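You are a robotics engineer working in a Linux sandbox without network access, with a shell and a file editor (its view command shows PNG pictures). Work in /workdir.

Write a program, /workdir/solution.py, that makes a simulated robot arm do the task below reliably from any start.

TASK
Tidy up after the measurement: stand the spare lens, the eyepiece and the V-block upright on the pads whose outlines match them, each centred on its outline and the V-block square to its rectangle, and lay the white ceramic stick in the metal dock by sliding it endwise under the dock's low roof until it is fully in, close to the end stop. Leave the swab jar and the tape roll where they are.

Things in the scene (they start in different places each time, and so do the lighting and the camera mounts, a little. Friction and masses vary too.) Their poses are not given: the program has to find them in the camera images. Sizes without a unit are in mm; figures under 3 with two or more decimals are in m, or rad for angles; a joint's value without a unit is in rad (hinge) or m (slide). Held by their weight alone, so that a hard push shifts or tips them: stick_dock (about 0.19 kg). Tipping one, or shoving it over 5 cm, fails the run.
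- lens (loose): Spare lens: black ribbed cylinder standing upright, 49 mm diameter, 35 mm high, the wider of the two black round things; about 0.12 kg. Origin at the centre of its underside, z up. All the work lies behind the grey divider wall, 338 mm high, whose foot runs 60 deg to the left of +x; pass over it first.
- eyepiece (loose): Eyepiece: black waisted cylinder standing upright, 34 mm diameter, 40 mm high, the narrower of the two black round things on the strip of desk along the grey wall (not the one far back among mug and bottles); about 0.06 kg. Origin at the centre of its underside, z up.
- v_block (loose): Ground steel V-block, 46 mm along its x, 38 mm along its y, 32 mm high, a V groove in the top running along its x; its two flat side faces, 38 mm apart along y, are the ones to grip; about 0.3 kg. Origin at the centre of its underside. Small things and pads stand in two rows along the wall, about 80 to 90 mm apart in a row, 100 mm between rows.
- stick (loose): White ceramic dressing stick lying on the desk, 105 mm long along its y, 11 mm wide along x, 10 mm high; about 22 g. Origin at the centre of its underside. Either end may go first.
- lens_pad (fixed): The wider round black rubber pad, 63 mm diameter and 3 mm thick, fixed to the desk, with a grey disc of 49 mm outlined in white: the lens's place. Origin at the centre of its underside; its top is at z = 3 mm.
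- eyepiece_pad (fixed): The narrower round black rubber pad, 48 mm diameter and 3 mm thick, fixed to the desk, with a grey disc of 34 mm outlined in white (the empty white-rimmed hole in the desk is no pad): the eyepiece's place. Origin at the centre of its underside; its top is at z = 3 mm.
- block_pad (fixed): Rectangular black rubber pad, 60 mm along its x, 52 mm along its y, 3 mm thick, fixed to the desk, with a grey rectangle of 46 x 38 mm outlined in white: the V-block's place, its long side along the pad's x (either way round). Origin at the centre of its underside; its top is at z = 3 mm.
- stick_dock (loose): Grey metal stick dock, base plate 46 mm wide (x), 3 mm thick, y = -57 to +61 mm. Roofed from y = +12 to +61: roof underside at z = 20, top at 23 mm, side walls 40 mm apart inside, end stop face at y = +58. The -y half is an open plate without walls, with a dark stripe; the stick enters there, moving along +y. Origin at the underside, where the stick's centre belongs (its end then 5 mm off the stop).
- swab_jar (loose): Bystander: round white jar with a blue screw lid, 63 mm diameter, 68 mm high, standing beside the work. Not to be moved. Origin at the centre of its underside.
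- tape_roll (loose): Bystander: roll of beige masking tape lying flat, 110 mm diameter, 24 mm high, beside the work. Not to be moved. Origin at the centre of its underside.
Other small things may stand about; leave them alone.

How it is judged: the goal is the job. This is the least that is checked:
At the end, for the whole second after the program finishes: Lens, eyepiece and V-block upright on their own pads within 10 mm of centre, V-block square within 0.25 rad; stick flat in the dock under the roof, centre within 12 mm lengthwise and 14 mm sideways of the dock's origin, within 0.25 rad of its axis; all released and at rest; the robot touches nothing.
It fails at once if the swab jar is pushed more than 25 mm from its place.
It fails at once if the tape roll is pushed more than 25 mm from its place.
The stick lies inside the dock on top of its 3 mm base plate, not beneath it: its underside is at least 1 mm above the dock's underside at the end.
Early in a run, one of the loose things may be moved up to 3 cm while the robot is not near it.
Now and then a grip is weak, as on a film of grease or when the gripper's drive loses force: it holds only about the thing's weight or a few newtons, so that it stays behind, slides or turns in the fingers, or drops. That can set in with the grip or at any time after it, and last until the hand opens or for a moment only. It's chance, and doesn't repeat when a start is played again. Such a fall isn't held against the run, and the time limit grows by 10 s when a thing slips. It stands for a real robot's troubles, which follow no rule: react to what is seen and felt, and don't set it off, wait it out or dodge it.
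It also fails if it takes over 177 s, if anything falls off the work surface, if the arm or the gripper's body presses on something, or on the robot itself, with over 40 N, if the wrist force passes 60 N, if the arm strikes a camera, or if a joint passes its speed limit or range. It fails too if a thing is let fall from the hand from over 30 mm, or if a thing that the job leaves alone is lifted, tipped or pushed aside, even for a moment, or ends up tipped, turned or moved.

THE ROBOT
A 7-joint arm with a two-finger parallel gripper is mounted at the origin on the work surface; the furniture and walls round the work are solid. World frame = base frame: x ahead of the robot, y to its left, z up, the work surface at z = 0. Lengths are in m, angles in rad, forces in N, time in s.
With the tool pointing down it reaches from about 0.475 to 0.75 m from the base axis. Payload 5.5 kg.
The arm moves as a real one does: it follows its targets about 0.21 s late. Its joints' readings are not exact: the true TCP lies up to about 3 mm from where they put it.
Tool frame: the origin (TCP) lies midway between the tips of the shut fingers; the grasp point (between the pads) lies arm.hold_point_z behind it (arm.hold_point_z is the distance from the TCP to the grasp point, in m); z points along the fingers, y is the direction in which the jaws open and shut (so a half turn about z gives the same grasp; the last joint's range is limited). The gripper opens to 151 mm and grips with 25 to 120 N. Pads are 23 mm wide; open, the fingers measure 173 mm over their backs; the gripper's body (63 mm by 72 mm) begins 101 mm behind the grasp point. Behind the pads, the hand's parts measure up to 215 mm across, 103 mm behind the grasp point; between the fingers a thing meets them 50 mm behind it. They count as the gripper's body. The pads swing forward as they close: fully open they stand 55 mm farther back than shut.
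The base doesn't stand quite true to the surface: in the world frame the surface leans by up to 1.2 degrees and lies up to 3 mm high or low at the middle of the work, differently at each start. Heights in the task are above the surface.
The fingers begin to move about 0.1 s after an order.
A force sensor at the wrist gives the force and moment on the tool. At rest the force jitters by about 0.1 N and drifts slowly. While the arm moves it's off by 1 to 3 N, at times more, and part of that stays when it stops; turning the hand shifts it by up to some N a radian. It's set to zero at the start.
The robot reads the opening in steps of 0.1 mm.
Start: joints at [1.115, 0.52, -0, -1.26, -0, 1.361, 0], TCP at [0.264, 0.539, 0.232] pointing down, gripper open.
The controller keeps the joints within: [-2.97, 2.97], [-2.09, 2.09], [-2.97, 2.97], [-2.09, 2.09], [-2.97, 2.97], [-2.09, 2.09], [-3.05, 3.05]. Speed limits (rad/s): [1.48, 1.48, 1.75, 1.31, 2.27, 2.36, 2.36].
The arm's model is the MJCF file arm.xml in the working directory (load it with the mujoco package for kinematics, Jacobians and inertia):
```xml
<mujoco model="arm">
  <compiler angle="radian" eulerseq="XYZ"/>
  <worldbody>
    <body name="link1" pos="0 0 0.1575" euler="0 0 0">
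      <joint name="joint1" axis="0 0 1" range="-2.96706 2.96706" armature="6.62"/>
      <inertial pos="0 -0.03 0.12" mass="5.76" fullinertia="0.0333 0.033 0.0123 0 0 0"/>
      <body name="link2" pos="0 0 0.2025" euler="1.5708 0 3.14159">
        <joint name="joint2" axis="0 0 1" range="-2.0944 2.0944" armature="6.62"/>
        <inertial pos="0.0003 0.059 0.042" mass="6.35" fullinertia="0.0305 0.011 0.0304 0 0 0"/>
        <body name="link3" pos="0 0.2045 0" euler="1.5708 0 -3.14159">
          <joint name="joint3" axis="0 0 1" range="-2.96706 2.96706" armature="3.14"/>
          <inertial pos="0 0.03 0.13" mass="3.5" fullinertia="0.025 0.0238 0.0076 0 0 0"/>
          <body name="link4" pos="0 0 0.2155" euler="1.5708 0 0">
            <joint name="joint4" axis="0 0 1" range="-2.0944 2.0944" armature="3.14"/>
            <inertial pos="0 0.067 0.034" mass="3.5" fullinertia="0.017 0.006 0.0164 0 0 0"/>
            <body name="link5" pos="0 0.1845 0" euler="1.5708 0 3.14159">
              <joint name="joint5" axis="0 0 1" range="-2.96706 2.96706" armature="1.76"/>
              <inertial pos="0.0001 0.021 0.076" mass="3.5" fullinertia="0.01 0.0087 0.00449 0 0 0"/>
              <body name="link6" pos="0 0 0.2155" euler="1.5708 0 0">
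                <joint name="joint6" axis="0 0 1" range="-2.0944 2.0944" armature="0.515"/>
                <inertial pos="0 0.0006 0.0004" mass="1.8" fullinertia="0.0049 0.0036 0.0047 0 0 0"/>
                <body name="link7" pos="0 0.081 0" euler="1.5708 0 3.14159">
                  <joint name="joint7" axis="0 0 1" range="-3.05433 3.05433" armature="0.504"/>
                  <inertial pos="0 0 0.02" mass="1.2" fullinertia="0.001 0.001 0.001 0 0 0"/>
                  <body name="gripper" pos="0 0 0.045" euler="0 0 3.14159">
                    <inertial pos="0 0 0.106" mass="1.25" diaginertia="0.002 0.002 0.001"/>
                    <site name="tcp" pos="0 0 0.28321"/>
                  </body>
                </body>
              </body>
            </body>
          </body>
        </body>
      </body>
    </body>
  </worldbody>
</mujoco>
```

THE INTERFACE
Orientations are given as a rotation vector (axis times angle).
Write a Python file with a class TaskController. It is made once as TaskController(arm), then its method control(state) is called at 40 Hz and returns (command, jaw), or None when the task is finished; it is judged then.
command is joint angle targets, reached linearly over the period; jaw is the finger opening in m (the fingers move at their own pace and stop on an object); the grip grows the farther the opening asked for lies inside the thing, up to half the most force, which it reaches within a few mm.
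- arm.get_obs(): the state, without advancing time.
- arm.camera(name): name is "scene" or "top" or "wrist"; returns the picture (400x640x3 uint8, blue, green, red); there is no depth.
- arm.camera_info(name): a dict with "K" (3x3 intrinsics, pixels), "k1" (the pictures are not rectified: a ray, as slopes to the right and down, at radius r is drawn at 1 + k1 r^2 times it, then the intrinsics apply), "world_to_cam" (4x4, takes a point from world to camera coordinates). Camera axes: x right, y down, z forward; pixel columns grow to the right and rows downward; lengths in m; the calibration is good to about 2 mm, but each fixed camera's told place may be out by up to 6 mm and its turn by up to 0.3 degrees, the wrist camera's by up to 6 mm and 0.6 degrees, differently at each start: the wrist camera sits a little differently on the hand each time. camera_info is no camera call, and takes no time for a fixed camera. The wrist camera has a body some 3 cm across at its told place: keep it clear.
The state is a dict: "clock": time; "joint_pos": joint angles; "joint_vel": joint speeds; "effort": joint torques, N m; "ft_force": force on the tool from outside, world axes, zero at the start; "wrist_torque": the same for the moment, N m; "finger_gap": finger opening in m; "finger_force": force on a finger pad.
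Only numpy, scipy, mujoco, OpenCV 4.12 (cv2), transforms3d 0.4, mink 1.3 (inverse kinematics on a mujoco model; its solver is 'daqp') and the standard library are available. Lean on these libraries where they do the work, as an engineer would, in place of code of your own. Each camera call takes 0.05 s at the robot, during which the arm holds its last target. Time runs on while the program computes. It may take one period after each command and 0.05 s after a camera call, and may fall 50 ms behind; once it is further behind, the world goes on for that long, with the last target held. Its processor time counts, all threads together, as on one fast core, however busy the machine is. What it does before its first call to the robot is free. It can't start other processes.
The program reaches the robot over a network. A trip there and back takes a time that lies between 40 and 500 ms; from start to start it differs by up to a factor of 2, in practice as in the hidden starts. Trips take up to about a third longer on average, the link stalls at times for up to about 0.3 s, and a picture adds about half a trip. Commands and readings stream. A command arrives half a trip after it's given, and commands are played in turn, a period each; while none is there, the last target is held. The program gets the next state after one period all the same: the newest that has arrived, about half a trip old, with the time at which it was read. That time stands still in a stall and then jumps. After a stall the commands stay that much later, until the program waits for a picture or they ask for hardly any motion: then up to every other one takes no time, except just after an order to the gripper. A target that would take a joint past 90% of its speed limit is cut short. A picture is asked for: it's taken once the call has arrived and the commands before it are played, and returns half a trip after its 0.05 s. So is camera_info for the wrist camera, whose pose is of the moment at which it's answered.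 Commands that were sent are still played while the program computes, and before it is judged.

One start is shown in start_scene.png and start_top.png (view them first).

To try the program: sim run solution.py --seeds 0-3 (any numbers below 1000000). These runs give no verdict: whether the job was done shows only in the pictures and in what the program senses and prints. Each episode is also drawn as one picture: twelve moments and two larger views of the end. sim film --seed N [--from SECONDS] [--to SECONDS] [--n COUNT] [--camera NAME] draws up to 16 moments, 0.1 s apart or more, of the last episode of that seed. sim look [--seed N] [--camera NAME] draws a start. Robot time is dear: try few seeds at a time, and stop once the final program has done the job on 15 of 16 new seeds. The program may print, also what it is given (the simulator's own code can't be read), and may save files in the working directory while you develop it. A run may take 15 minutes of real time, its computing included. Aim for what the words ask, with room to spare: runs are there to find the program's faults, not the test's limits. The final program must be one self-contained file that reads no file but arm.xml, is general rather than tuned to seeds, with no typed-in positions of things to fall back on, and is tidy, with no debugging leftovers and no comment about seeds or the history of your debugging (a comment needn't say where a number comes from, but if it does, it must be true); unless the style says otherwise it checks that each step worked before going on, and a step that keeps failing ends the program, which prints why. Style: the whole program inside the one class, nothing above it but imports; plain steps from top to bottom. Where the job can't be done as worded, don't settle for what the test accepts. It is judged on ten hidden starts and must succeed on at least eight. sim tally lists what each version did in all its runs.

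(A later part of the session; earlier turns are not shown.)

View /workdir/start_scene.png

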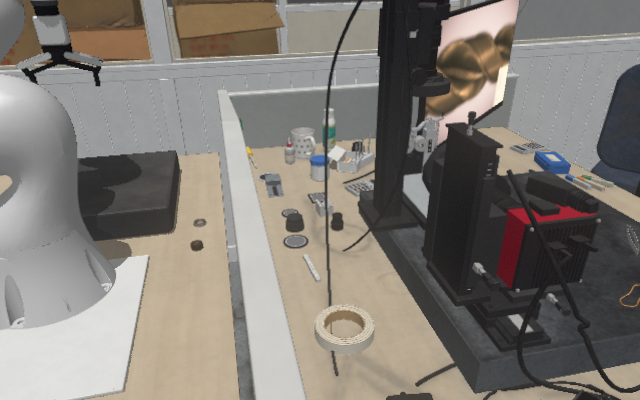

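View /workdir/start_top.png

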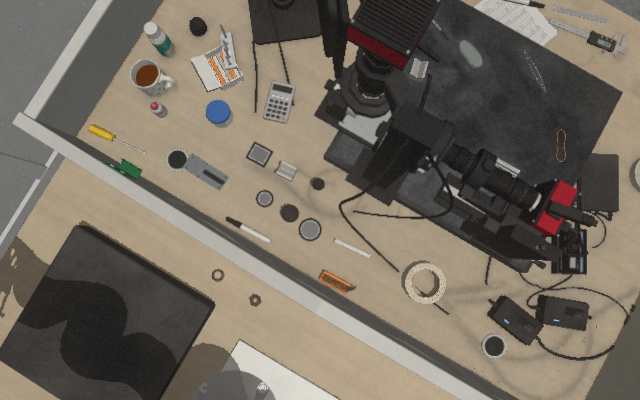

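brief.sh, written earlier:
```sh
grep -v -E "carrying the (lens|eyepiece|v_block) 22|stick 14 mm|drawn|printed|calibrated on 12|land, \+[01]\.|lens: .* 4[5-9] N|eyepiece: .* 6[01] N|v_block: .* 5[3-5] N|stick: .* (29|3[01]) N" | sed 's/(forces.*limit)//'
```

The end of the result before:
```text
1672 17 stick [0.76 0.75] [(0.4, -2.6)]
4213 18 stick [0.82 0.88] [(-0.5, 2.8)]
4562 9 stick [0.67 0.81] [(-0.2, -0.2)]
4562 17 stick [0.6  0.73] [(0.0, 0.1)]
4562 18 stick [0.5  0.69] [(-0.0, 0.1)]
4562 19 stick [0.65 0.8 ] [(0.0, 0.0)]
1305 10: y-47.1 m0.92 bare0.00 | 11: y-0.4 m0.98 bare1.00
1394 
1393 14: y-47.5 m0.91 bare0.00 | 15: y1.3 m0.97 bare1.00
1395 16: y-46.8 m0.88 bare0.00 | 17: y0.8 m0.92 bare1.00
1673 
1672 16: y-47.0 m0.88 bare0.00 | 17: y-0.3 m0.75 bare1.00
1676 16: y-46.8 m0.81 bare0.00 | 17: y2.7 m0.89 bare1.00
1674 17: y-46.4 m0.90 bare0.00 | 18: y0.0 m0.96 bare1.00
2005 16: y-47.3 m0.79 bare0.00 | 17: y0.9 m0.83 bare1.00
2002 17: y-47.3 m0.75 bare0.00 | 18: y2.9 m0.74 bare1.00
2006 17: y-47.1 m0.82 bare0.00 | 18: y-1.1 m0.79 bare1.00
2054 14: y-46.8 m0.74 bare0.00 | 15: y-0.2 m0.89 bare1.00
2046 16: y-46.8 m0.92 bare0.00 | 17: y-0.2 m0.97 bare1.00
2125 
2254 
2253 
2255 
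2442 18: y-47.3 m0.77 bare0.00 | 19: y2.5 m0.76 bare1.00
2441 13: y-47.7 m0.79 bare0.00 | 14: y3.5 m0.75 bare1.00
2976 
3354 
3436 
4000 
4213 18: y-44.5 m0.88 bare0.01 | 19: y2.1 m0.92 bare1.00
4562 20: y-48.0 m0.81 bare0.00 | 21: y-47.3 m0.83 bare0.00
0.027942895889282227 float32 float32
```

```bash
cd /workdir && awk 'length>120' solution.py; sim run solution.py --seeds 509,600-602 | tee log600 | sh brief.sh
```

```text
seed 509: ran (127.62 s, 5.07 s of it while the program computed)
  peaks : {'wrist_N': 17.21, 'joint_speed': 0.65}
      23.5 s  desk felt +4.6 mm from where it was expected
      34.6 s  desk felt +1.0 mm from where it was expected
      53.9 s  v_block is not seen clearly where it was expected
      55.9 s  v_block is not seen clearly where it was expected
      58.8 s  v_block at (+0.0, -0.2) mm, -0.02 rad from the block_pad
      68.1 s  carrying the stick 29 mm above the desk
      90.0 s  stick at (+1.3, +4.3) mm, -0.07 rad from the dock
     108.3 s  lens at (+1.1, +2.0) mm, +0.00 rad from the lens_pad
     123.8 s  eyepiece at (-1.9, +1.5) mm, +0.00 rad from the eyepiece_pad
     126.1 s  done: everything is in its place
seed 600: ran (147.82 s, 4.67 s of it while the program computed)
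  peaks : {'wrist_N': 26.15, 'joint_speed': 0.65}
      30.0 s  desk felt -0.3 mm from where it was expected
      43.6 s  desk felt +0.2 mm from where it was expected
      53.1 s  lens: fingers shut to 42.6 mm with 13 N
      54.9 s  lens: fingers shut to 43.2 mm with 7 N
      56.7 s  lens: fingers shut to 43.4 mm with 4 N
      71.2 s  lens at (+0.9, -0.2) mm, +0.00 rad from the lens_pad
      86.8 s  v_block felt to land, -0.1 mm from the expected height
      90.2 s  v_block at (-0.0, +0.0) mm, +0.01 rad from the block_pad
     109.6 s  eyepiece at (+0.1, +0.0) mm, +0.00 rad from the eyepiece_pad
     143.6 s  stick at (-0.5, +0.1) mm, -0.01 rad from the dock
     146.1 s  done: everything is in its place
seed 601: ran (134.79 s, 4.88 s of it while the program computed)
  peaks : {'wrist_N': 17.95, 'joint_speed': 0.7}
      27.6 s  desk felt +2.3 mm from where it was expected
      39.8 s  desk felt +2.1 mm from where it was expected
      61.6 s  lens at (-1.2, +0.2) mm, +0.00 rad from the lens_pad
      78.2 s  v_block at (+0.0, +0.0) mm, -0.01 rad from the block_pad
      97.5 s  eyepiece at (-0.5, +0.6) mm, +0.00 rad from the eyepiece_pad
     130.7 s  stick at (+0.9, +1.9) mm, +0.00 rad from the dock
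     133.1 s  done: everything is in its place
seed 602: ran (133.95 s, 4.97 s of it while the program computed)
  peaks : {'wrist_N': 24.9, 'joint_speed': 0.65}
      28.6 s  desk felt -0.6 mm from where it was expected
      40.9 s  desk felt +0.7 mm from where it was expected
      61.2 s  eyepiece at (-0.2, -0.2) mm, +0.00 rad from the eyepiece_pad
      78.4 s  lens at (+0.6, -0.3) mm, +0.00 rad from the lens_pad
      90.4 s  v_block felt to land, +4.4 mm from the expected height
      93.4 s  v_block at (-0.3, +0.4) mm, +0.00 rad from the block_pad
     103.3 s  stick: fingers shut to 10.2 mm with 5 N
     105.0 s  carrying the stick 29 mm above the desk
     129.0 s  stick at (+0.2, +1.6) mm, +0.01 rad from the dock
     132.2 s  done: everything is in its place
4 run
```

```bash
cd /workdir && grep drawn log600; sim film --seed 509 --from 86 --to 90.5 --n 4 --camera wrist;  sim run solution.py --seeds 603-606 | tee log603 | sh brief.sh
```

```text
seed 509 drawn, picture: /workdir/pics/film_74_509.png
seed 600 drawn, picture: /workdir/pics/film_74_600.png
seed 601 drawn, picture: /workdir/pics/film_74_601.png
seed 602 drawn, picture: /workdir/pics/film_74_602.png
picture: /workdir/pics/part_8_509.png
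seed 603: ran (129.03 s, 4.48 s of it while the program computed)
  peaks : {'wrist_N': 26.27, 'joint_speed': 0.65}
      26.2 s  desk felt +1.7 mm from where it was expected
      40.0 s  desk felt -2.6 mm from where it was expected
      60.1 s  lens at (-0.8, -0.4) mm, +0.00 rad from the lens_pad
      77.0 s  v_block at (+0.0, +0.0) mm, +0.00 rad from the block_pad
      93.2 s  eyepiece at (-0.6, +0.0) mm, +0.00 rad from the eyepiece_pad
     125.1 s  stick at (-0.3, +2.4) mm, -0.01 rad from the dock
     127.3 s  done: everything is in its place
seed 604: ran (146.81 s, 5.08 s of it while the program computed)
  peaks : {'wrist_N': 21.45, 'joint_speed': 0.65}
      27.2 s  desk felt +5.2 mm from where it was expected
      39.9 s  desk felt +2.2 mm from where it was expected
      62.6 s  lens at (+0.7, -0.3) mm, +0.00 rad from the lens_pad
      68.6 s  eyepiece: fingers shut to 28.7 mm with 8 N
      83.6 s  eyepiece at (-0.2, -0.5) mm, +0.00 rad from the eyepiece_pad
      89.5 s  carrying the v_block 29 mm above the desk
     105.0 s  v_block at (-0.4, +0.7) mm, -0.01 rad from the block_pad
     116.2 s  stick: fingers shut to 10.6 mm with 1 N
     117.9 s  carrying the stick 29 mm above the desk
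     128.5 s  stick felt to land, +3.6 mm from the expected height
     141.8 s  stick at (+0.8, +2.4) mm, -0.01 rad from the dock
     145.1 s  done: everything is in its place
seed 605: ran (126.77 s, 5.01 s of it while the program computed)
  peaks : {'wrist_N': 23.01, 'joint_speed': 0.65}
      23.7 s  desk felt +5.2 mm from where it was expected
      36.7 s  desk felt -1.3 mm from where it was expected
      56.4 s  v_block at (+0.4, -0.0) mm, -0.00 rad from the block_pad
      87.5 s  stick at (-0.9, +2.0) mm, +0.01 rad from the dock
     103.2 s  eyepiece at (-0.8, +0.0) mm, +0.00 rad from the eyepiece_pad
     108.5 s  carrying the lens 29 mm above the desk
     122.6 s  lens at (+0.5, +0.2) mm, +0.00 rad from the lens_pad
     125.1 s  done: everything is in its place
seed 606: ran (136.18 s, 4.87 s of it while the program computed)
  peaks : {'wrist_N': 20.27, 'joint_speed': 0.65}
      27.7 s  desk felt +0.9 mm from where it was expected
      40.8 s  desk felt -0.9 mm from where it was expected
      63.0 s  v_block at (-0.1, +0.7) mm, -0.00 rad from the block_pad
      80.0 s  lens at (-1.1, +0.3) mm, +0.00 rad from the lens_pad
      98.2 s  eyepiece at (+0.0, +0.4) mm, +0.00 rad from the eyepiece_pad
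     131.3 s  stick at (-1.3, +2.0) mm, +0.04 rad from the dock
     134.5 s  done: everything is in its place
4 run
```

View /workdir/pics/part_8_509.png

```bash
cd /workdir && sim run solution.py --seeds 607-611 | tee log607 | sh brief.sh
```

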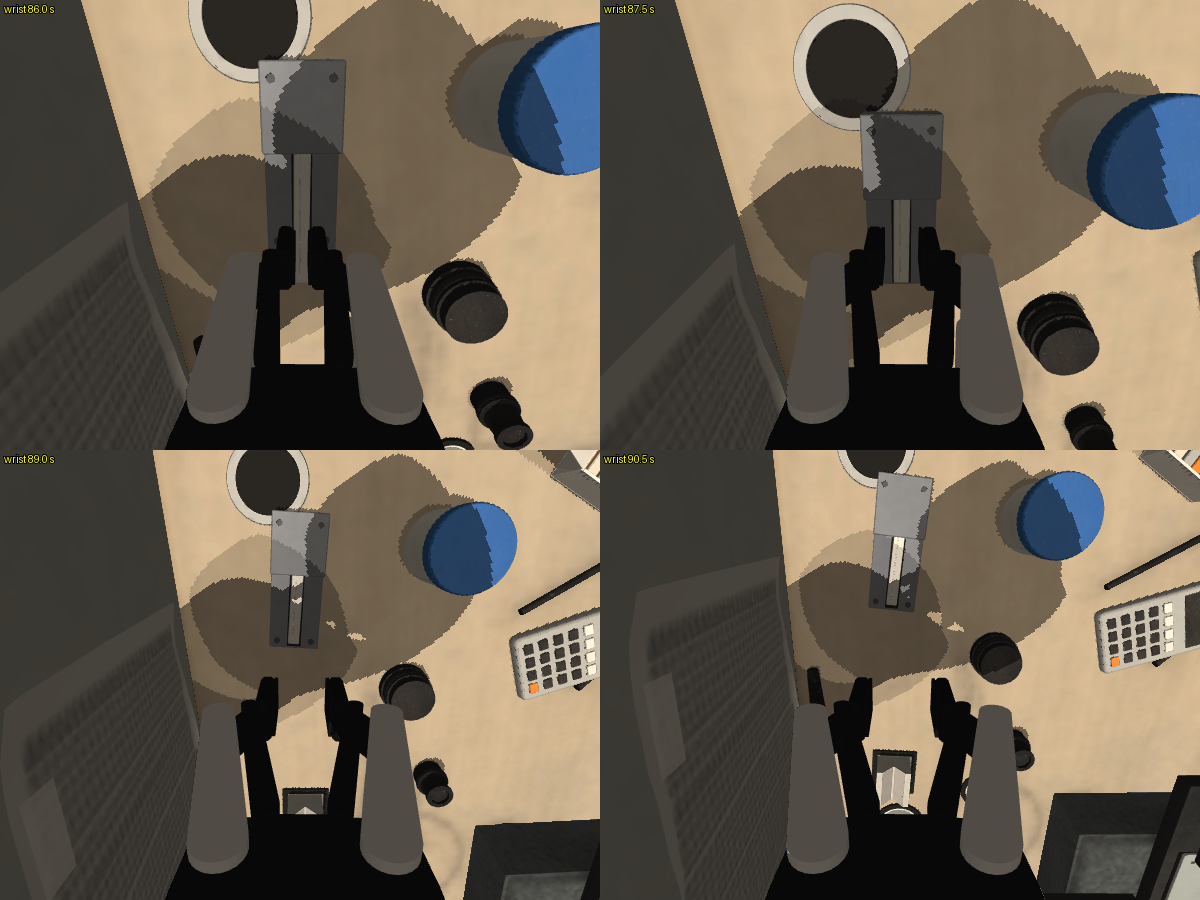

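```text
seed 607: ran (119.9 s, 4.82 s of it while the program computed)
  peaks : {'wrist_N': 33.79, 'joint_speed': 0.65}
      24.9 s  desk felt +2.2 mm from where it was expected
      36.1 s  desk felt +0.8 mm from where it was expected
      55.7 s  v_block at (+0.2, +0.7) mm, -0.00 rad from the block_pad
      65.6 s  eyepiece felt to land, +9.7 mm from the expected height
      68.4 s  eyepiece at (+0.6, -0.1) mm, +0.00 rad from the eyepiece_pad
      84.2 s  lens at (+0.0, +0.2) mm, +0.00 rad from the lens_pad
      93.1 s  carrying the stick 50 mm above the desk
     115.2 s  stick at (+0.5, +1.2) mm, -0.03 rad from the dock
     118.2 s  done: everything is in its place
seed 608: ran (138.68 s, 4.7 s of it while the program computed)
  peaks : {'wrist_N': 21.77, 'joint_speed': 0.64}
      27.4 s  desk felt +2.7 mm from where it was expected
      41.3 s  desk felt -1.1 mm from where it was expected
      62.3 s  v_block at (+0.7, -0.0) mm, -0.01 rad from the block_pad
      68.1 s  lens: fingers shut to 43.4 mm with 6 N
      81.4 s  lens at (+1.0, +0.0) mm, +0.00 rad from the lens_pad
      87.1 s  eyepiece: fingers shut to 28.7 mm with 3 N
     100.9 s  eyepiece at (-1.6, +1.6) mm, +0.00 rad from the eyepiece_pad
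     134.6 s  stick at (+1.1, +2.5) mm, +0.00 rad from the dock
     137.1 s  done: everything is in its place
seed 609: ran (130.7 s, 5.06 s of it while the program computed)
  peaks : {'wrist_N': 20.05, 'joint_speed': 0.7}
      26.6 s  desk felt +1.1 mm from where it was expected
      37.2 s  desk felt +2.7 mm from where it was expected
      58.9 s  lens at (-0.5, +1.3) mm, +0.00 rad from the lens_pad
      63.9 s  v_block: fingers shut to 37.2 mm with 17 N
      76.5 s  v_block at (-0.8, -1.1) mm, -0.01 rad from the block_pad
      95.1 s  eyepiece at (-0.3, +0.3) mm, +0.00 rad from the eyepiece_pad
     126.8 s  stick at (+0.2, +2.5) mm, -0.00 rad from the dock
     129.0 s  done: everything is in its place
seed 610: ran (133.87 s, 5.0 s of it while the program computed)
  peaks : {'wrist_N': 19.37, 'joint_speed': 0.65}
      27.4 s  desk felt +1.0 mm from where it was expected
      39.8 s  desk felt +0.6 mm from where it was expected
      60.2 s  eyepiece at (-0.3, +0.3) mm, +0.00 rad from the eyepiece_pad
      77.5 s  v_block at (+0.8, +0.1) mm, +0.00 rad from the block_pad
      95.1 s  lens at (+0.5, -0.4) mm, +0.00 rad from the lens_pad
     104.7 s  carrying the stick 29 mm above the desk
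     129.0 s  stick at (-1.4, +2.1) mm, +0.00 rad from the dock
     132.1 s  done: everything is in its place
seed 611: ran (129.36 s, 5.12 s of it while the program computed)
  peaks : {'wrist_N': 23.41, 'joint_speed': 0.65}
      27.2 s  desk felt -0.6 mm from where it was expected
      38.4 s  desk felt +1.4 mm from where it was expected
      58.1 s  eyepiece at (+0.1, +0.2) mm, +0.00 rad from the eyepiece_pad
      74.5 s  lens at (+1.7, -0.3) mm, +0.00 rad from the lens_pad
      91.9 s  v_block at (-0.8, -0.8) mm, +0.00 rad from the block_pad
     124.7 s  stick at (-0.6, +2.6) mm, +0.01 rad from the dock
     127.7 s  done: everything is in its place
5 run
```

```bash
cd /workdir && sim run solution.py --seeds 612-615 | tee log612 | sh brief.sh; sim tally | tail -6; python - <<'E'
import re,cv2,numpy as np
fs={}
for l in ('log600','log603','log607','log612'):
    for s,f in re.findall(r'seed (\d+) drawn, picture: (\S+)',open(l).read()): fs[int(s)]=f
ims=[]
for s in range(600,616):
    im=cv2.imread(fs[s]);t=cv2.resize(im[675:1075,150:450],None,fx=1.1,fy=1.1);cv2.putText(t,str(s),(5,25),0,.8,(0,0,255),2);ims.append(t)
cv2.imwrite('o1.png',np.vstack([np.hstack(ims[:6]),np.hstack(ims[6:12]),np.hstack(ims[12:]+[ims[0]*0]*2)]))
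E
```

View /workdir/o1.png

```text
seed 612: ran (125.21 s, 4.93 s of it while the program computed)
  peaks : {'wrist_N': 19.75, 'joint_speed': 0.65}
      24.6 s  desk felt +3.7 mm from where it was expected
      36.0 s  desk felt +1.1 mm from where it was expected
      55.5 s  lens at (+0.7, -0.1) mm, +0.00 rad from the lens_pad
      71.0 s  eyepiece at (+0.3, -0.0) mm, +0.00 rad from the eyepiece_pad
     102.4 s  stick at (+0.0, +2.7) mm, -0.04 rad from the dock
     108.4 s  carrying the v_block 50 mm above the desk
     121.1 s  v_block at (+0.6, +0.7) mm, -0.01 rad from the block_pad
     123.6 s  done: everything is in its place
seed 613: ran (140.51 s, 5.0 s of it while the program computed)
  peaks : {'wrist_N': 26.86, 'joint_speed': 0.65}
      26.8 s  desk felt +2.3 mm from where it was expected
      38.9 s  desk felt +1.8 mm from where it was expected
      61.6 s  lens at (+2.7, +0.1) mm, +0.00 rad from the lens_pad
      66.8 s  eyepiece: fingers shut to 24.7 mm with 52 N
      78.2 s  eyepiece at (-0.6, +0.2) mm, +0.00 rad from the eyepiece_pad
      83.6 s  v_block: fingers shut to 35.8 mm with 49 N
      85.2 s  v_block slipped from the fingers
     103.7 s  v_block at (-1.4, +0.0) mm, +0.00 rad from the block_pad
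     136.4 s  stick at (-1.5, +2.3) mm, +0.01 rad from the dock
     138.8 s  done: everything is in its place
seed 614: ran (123.11 s, 5.08 s of it while the program computed)
  peaks : {'wrist_N': 21.46, 'joint_speed': 0.65}
      24.9 s  desk felt +2.5 mm from where it was expected
      37.5 s  desk felt -0.4 mm from where it was expected
      54.5 s  v_block felt to land, +2.0 mm from the expected height
      57.3 s  v_block at (-0.5, +0.1) mm, +0.00 rad from the block_pad
      64.9 s  lens felt to land, +16.6 mm from the expected height
      67.6 s  lens at (-1.1, +0.4) mm, +0.00 rad from the lens_pad
      83.5 s  eyepiece felt to land, -0.3 mm from the expected height
      86.3 s  eyepiece at (-0.3, -0.3) mm, +0.00 rad from the eyepiece_pad
     106.1 s  stick felt to land, -0.3 mm from the expected height
     112.3 s  stick: fingers shut to 10.3 mm with 5 N
     119.2 s  stick at (-1.1, +2.1) mm, +0.03 rad from the dock
     121.4 s  done: everything is in its place
seed 615: ran (142.67 s, 5.03 s of it while the program computed)
  peaks : {'wrist_N': 23.48, 'joint_speed': 0.65}
      29.8 s  desk felt +0.4 mm from where it was expected
      43.4 s  desk felt +0.1 mm from where it was expected
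      67.1 s  eyepiece at (-1.1, -0.7) mm, +0.00 rad from the eyepiece_pad
     101.7 s  stick at (-0.3, +0.8) mm, -0.01 rad from the dock
     120.4 s  lens at (-1.1, +0.3) mm, +0.00 rad from the lens_pad
     138.3 s  v_block at (-0.7, +0.9) mm, -0.00 rad from the block_pad
     140.9 s  done: everything is in its place
4 run
version 18, solution.py: 9 runs, on seeds 200,400-407; peak wrist force 26 N, highest fall 0 mm, largest shift of a thing to be left alone 0 mm
version 19, dev.py: 1 runs, on seeds 405; peak wrist force 18 N, highest fall 0 mm, largest shift of a thing to be left alone 0 mm
version 20, dev.py: 1 runs, on seeds 405; peak wrist force 27 N, highest fall 0 mm, largest shift of a thing to be left alone 0 mm
version 21, solution.py: 12 runs, on seeds 500-511; peak wrist force 27 N, highest fall 8 mm, largest shift of a thing to be left alone 0 mm
version 22, dev.py: 1 runs, on seeds 509; peak wrist force 18 N, highest fall 0 mm, largest shift of a thing to be left alone 0 mm
version 23, solution.py as it stands: 17 runs, on seeds 509,600-615; peak wrist force 34 N, highest fall 0 mm, largest shift of a thing to be left alone 0 mm
```

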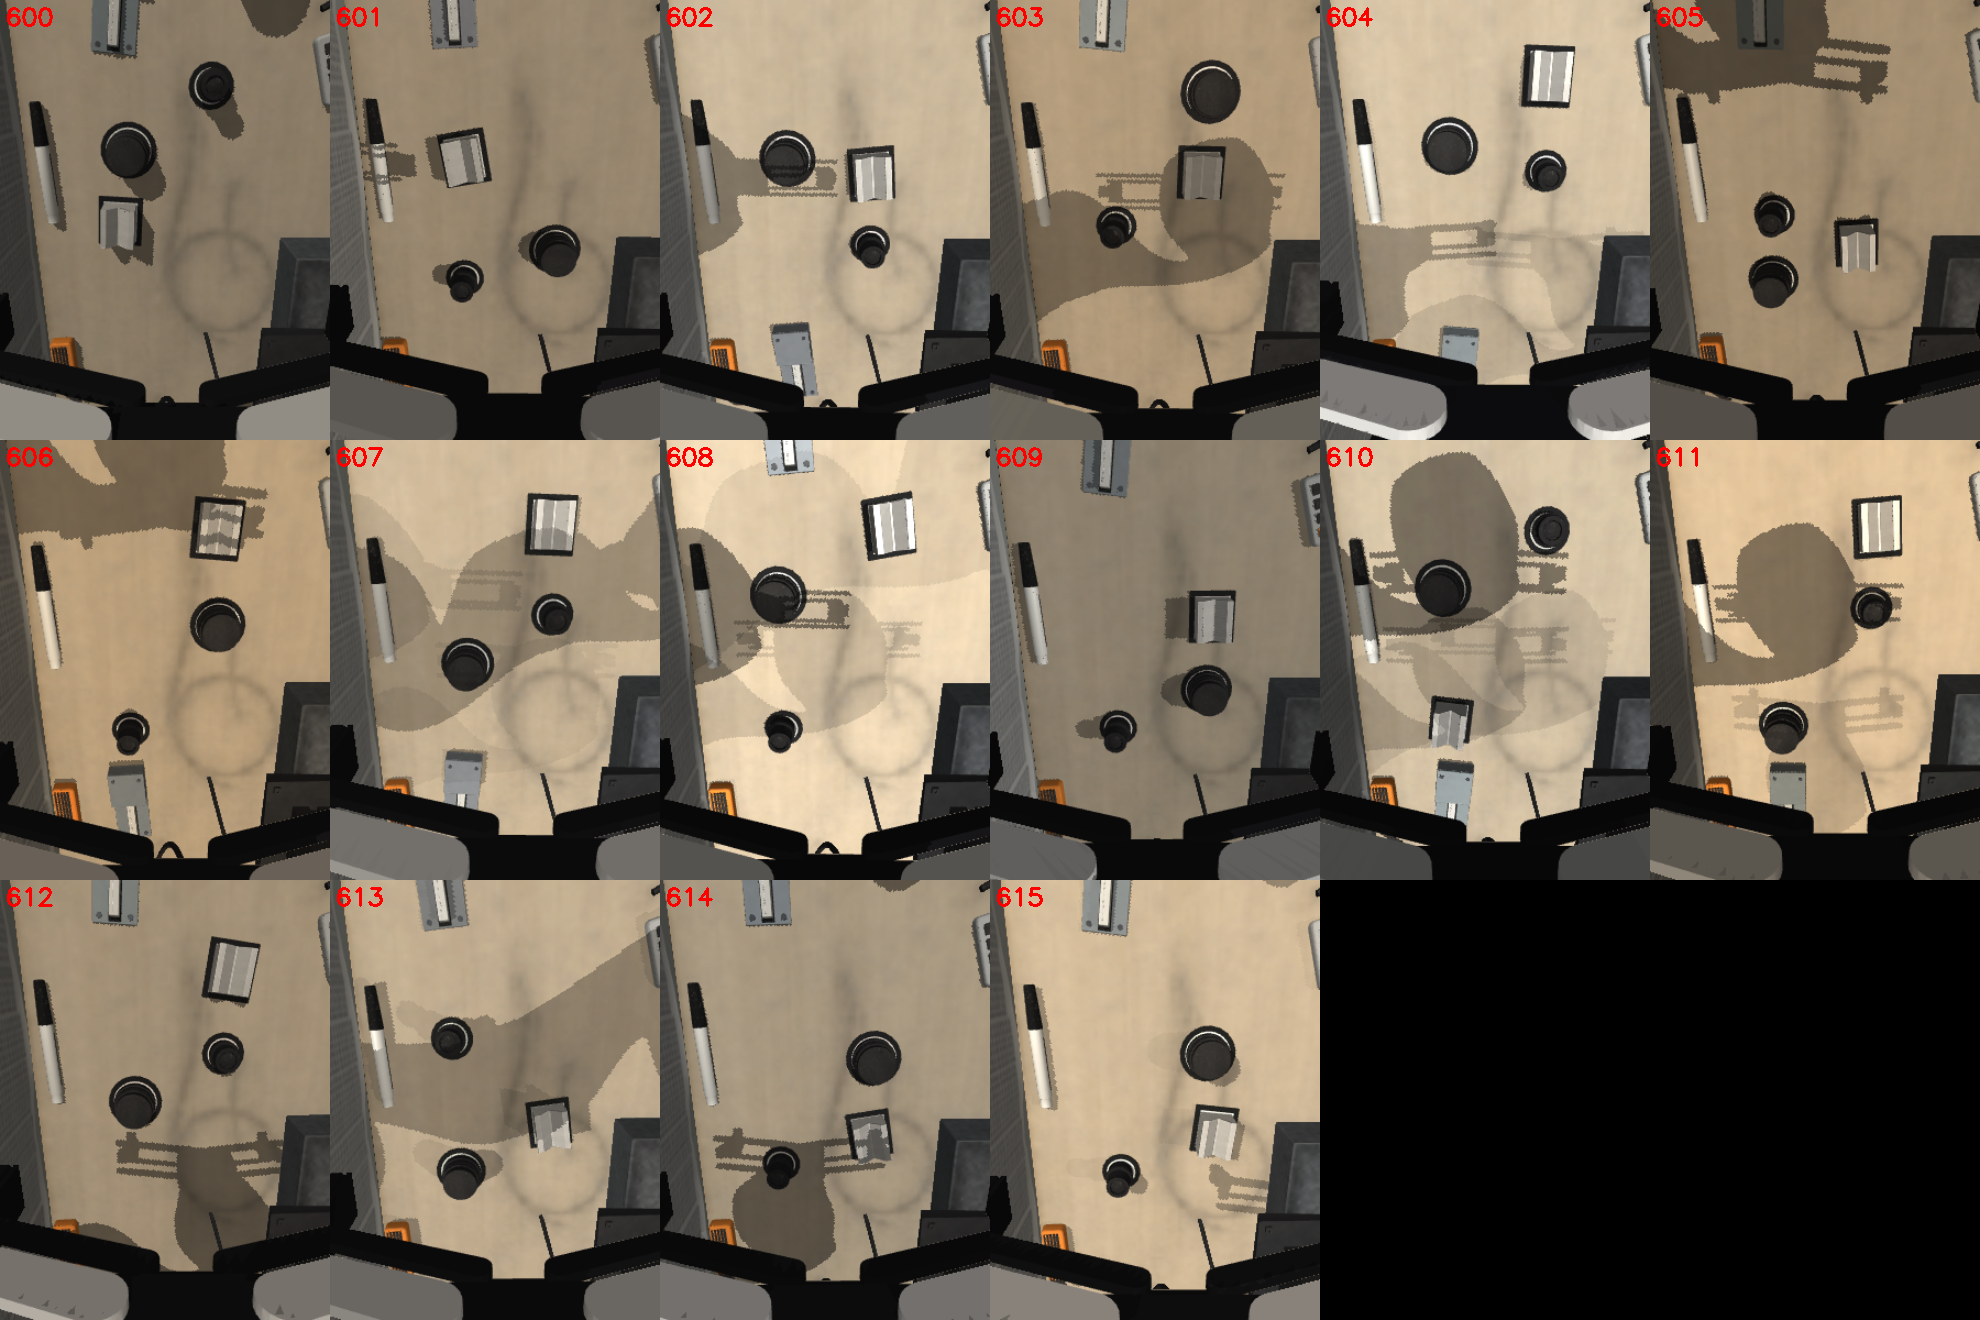

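```bash
cd /workdir && python - <<'E'
import re,cv2,numpy as np
fs={}
for l in ('log600','log603','log607','log612'):
    for s,f in re.findall(r'seed (\d+) drawn, picture: (\S+)',open(l).read()): fs[int(s)]=f
ims=[]
for s in (602,604,606,607,610,611):
    im=cv2.imread(fs[s]);t=cv2.resize(im[880:1060,850:1070],None,fx=2.6,fy=2.6,interpolation=cv2.INTER_CUBIC);cv2.putText(t,str(s),(5,25),0,.8,(0,0,255),2);ims.append(t)
cv2.imwrite('o1.png',np.vstack([np.hstack(ims[:3]),np.hstack(ims[3:])]))
E
grep -A22 "seed 614: ran" log612 | grep lens; grep -A22 "seed 607: ran" log607 | grep eyepiece
sim film --seed 614 --from 61.5 --to 66.3 --n 12 --camera wrist; sim film --seed 607 --from 60.5 --to 66.5 --n 12 --camera wrist
cat log600 log603 log607 log612 | grep -E "^seed .*: |with ([0-9]|1[0-9]) N|slipped|not seen|stopped" | cut -c1-70
awk 'length>120' solution.py; grep -n -i -E "seed|debug|pickle|open\(" solution.py; wc -l solution.py; grep -n "^[^ ]" solution.py
```

View /workdir/o1.png

```text
      62.1 s  lens: fingers shut to 40.4 mm with 45 N
      62.1 s  carrying the lens 22 mm above the desk
      64.9 s  lens felt to land, +16.6 mm from the expected height
      67.6 s  lens at (-1.1, +0.4) mm, +0.00 rad from the lens_pad
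      61.2 s  eyepiece: fingers shut to 24.6 mm with 60 N
      61.2 s  carrying the eyepiece 22 mm above the desk
      65.6 s  eyepiece felt to land, +9.7 mm from the expected height
      68.4 s  eyepiece at (+0.6, -0.1) mm, +0.00 rad from the eyepiece_pad
picture: /workdir/pics/part_9_614.png
picture: /workdir/pics/part_10_607.png
seed 509: ran (127.62 s, 5.07 s of it while the program computed)
      53.9 s  v_block is not seen clearly where it was expected
      55.9 s  v_block is not seen clearly where it was expected
seed 600: ran (147.82 s, 4.67 s of it while the program computed)
      53.1 s  lens: fingers shut to 42.6 mm with 13 N
      54.9 s  lens: fingers shut to 43.2 mm with 7 N
      56.7 s  lens: fingers shut to 43.4 mm with 4 N
seed 601: ran (134.79 s, 4.88 s of it while the program computed)
seed 602: ran (133.95 s, 4.97 s of it while the program computed)
     103.3 s  stick: fingers shut to 10.2 mm with 5 N
seed 509 drawn, picture: /workdir/pics/film_74_509.png
seed 600 drawn, picture: /workdir/pics/film_74_600.png
seed 601 drawn, picture: /workdir/pics/film_74_601.png
seed 602 drawn, picture: /workdir/pics/film_74_602.png
seed 603: ran (129.03 s, 4.48 s of it while the program computed)
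seed 604: ran (146.81 s, 5.08 s of it while the program computed)
      68.6 s  eyepiece: fingers shut to 28.7 mm with 8 N
     116.2 s  stick: fingers shut to 10.6 mm with 1 N
seed 605: ran (126.77 s, 5.01 s of it while the program computed)
seed 606: ran (136.18 s, 4.87 s of it while the program computed)
seed 603 drawn, picture: /workdir/pics/film_78_603.png
seed 604 drawn, picture: /workdir/pics/film_78_604.png
seed 605 drawn, picture: /workdir/pics/film_78_605.png
seed 606 drawn, picture: /workdir/pics/film_78_606.png
seed 607: ran (119.9 s, 4.82 s of it while the program computed)
seed 608: ran (138.68 s, 4.7 s of it while the program computed)
      68.1 s  lens: fingers shut to 43.4 mm with 6 N
      87.1 s  eyepiece: fingers shut to 28.7 mm with 3 N
seed 609: ran (130.7 s, 5.06 s of it while the program computed)
      63.9 s  v_block: fingers shut to 37.2 mm with 17 N
seed 610: ran (133.87 s, 5.0 s of it while the program computed)
seed 611: ran (129.36 s, 5.12 s of it while the program computed)
seed 607 drawn, picture: /workdir/pics/film_83_607.png
seed 608 drawn, picture: /workdir/pics/film_83_608.png
seed 609 drawn, picture: /workdir/pics/film_83_609.png
seed 610 drawn, picture: /workdir/pics/film_83_610.png
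seed 611 drawn, picture: /workdir/pics/film_83_611.png
seed 612: ran (125.21 s, 4.93 s of it while the program computed)
seed 613: ran (140.51 s, 5.0 s of it while the program computed)
      85.2 s  v_block slipped from the fingers
seed 614: ran (123.11 s, 5.08 s of it while the program computed)
     112.3 s  stick: fingers shut to 10.3 mm with 5 N
seed 615: ran (142.67 s, 5.03 s of it while the program computed)
seed 612 drawn, picture: /workdir/pics/film_87_612.png
seed 613 drawn, picture: /workdir/pics/film_87_613.png
seed 614 drawn, picture: /workdir/pics/film_87_614.png
seed 615 drawn, picture: /workdir/pics/film_87_615.png
849 solution.py
1:import cv2
2:import mink
3:import mujoco
4:import numpy as np
5:from scipy.optimize import least_squares
6:from scipy.spatial.distance import cdist
7:from scipy.spatial.transform import Rotation
10:class TaskController:
```

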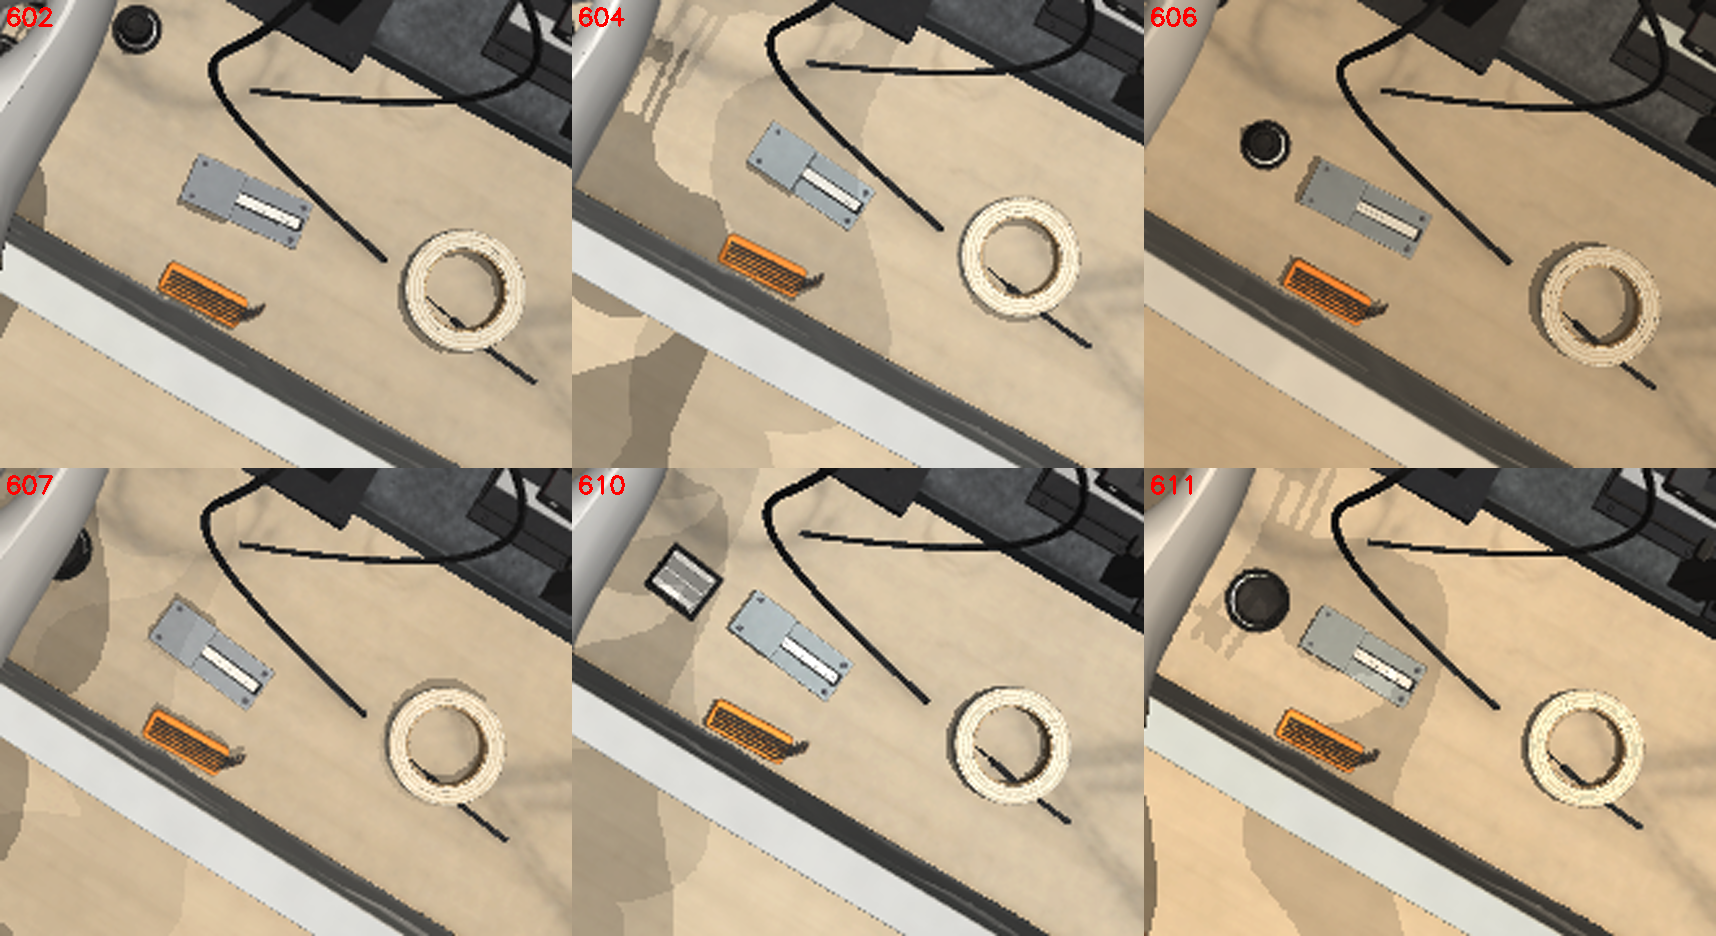

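View /workdir/pics/part_9_614.png

View /workdir/pics/part_10_607.png

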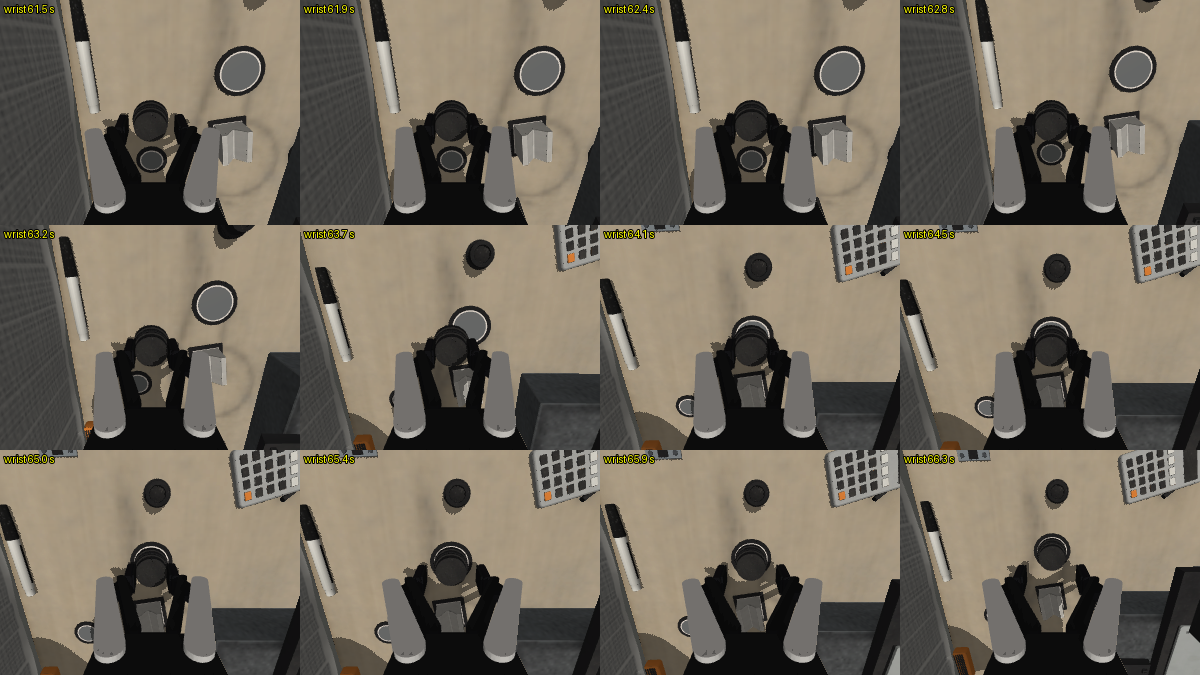

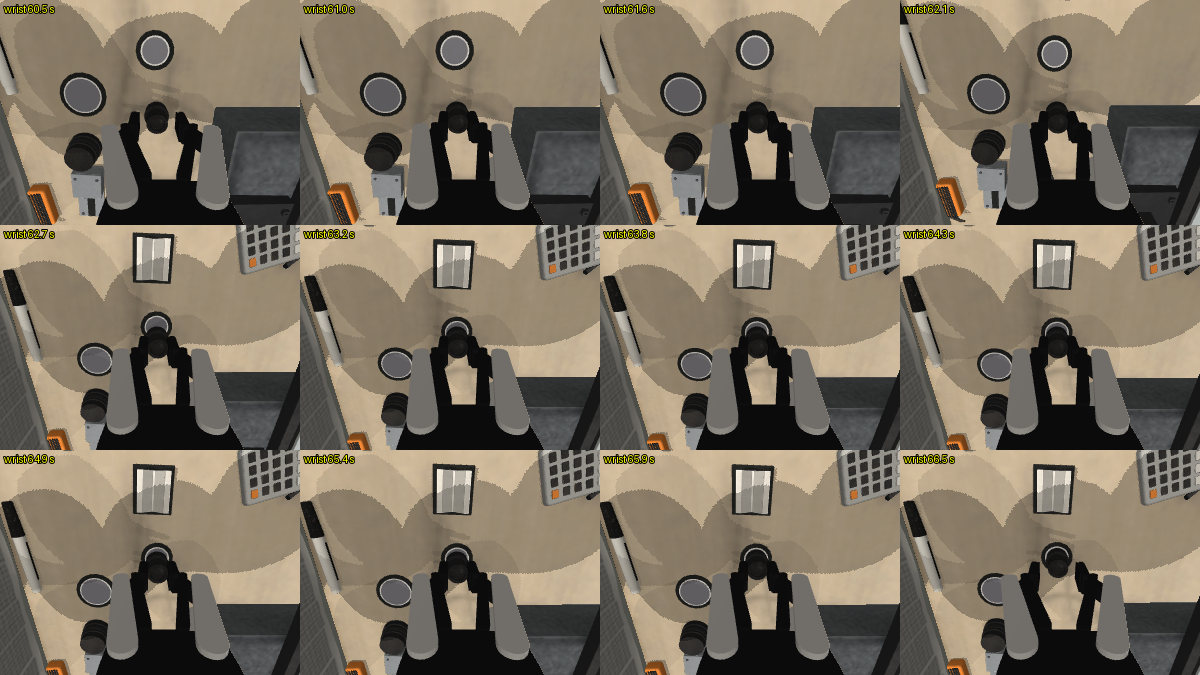

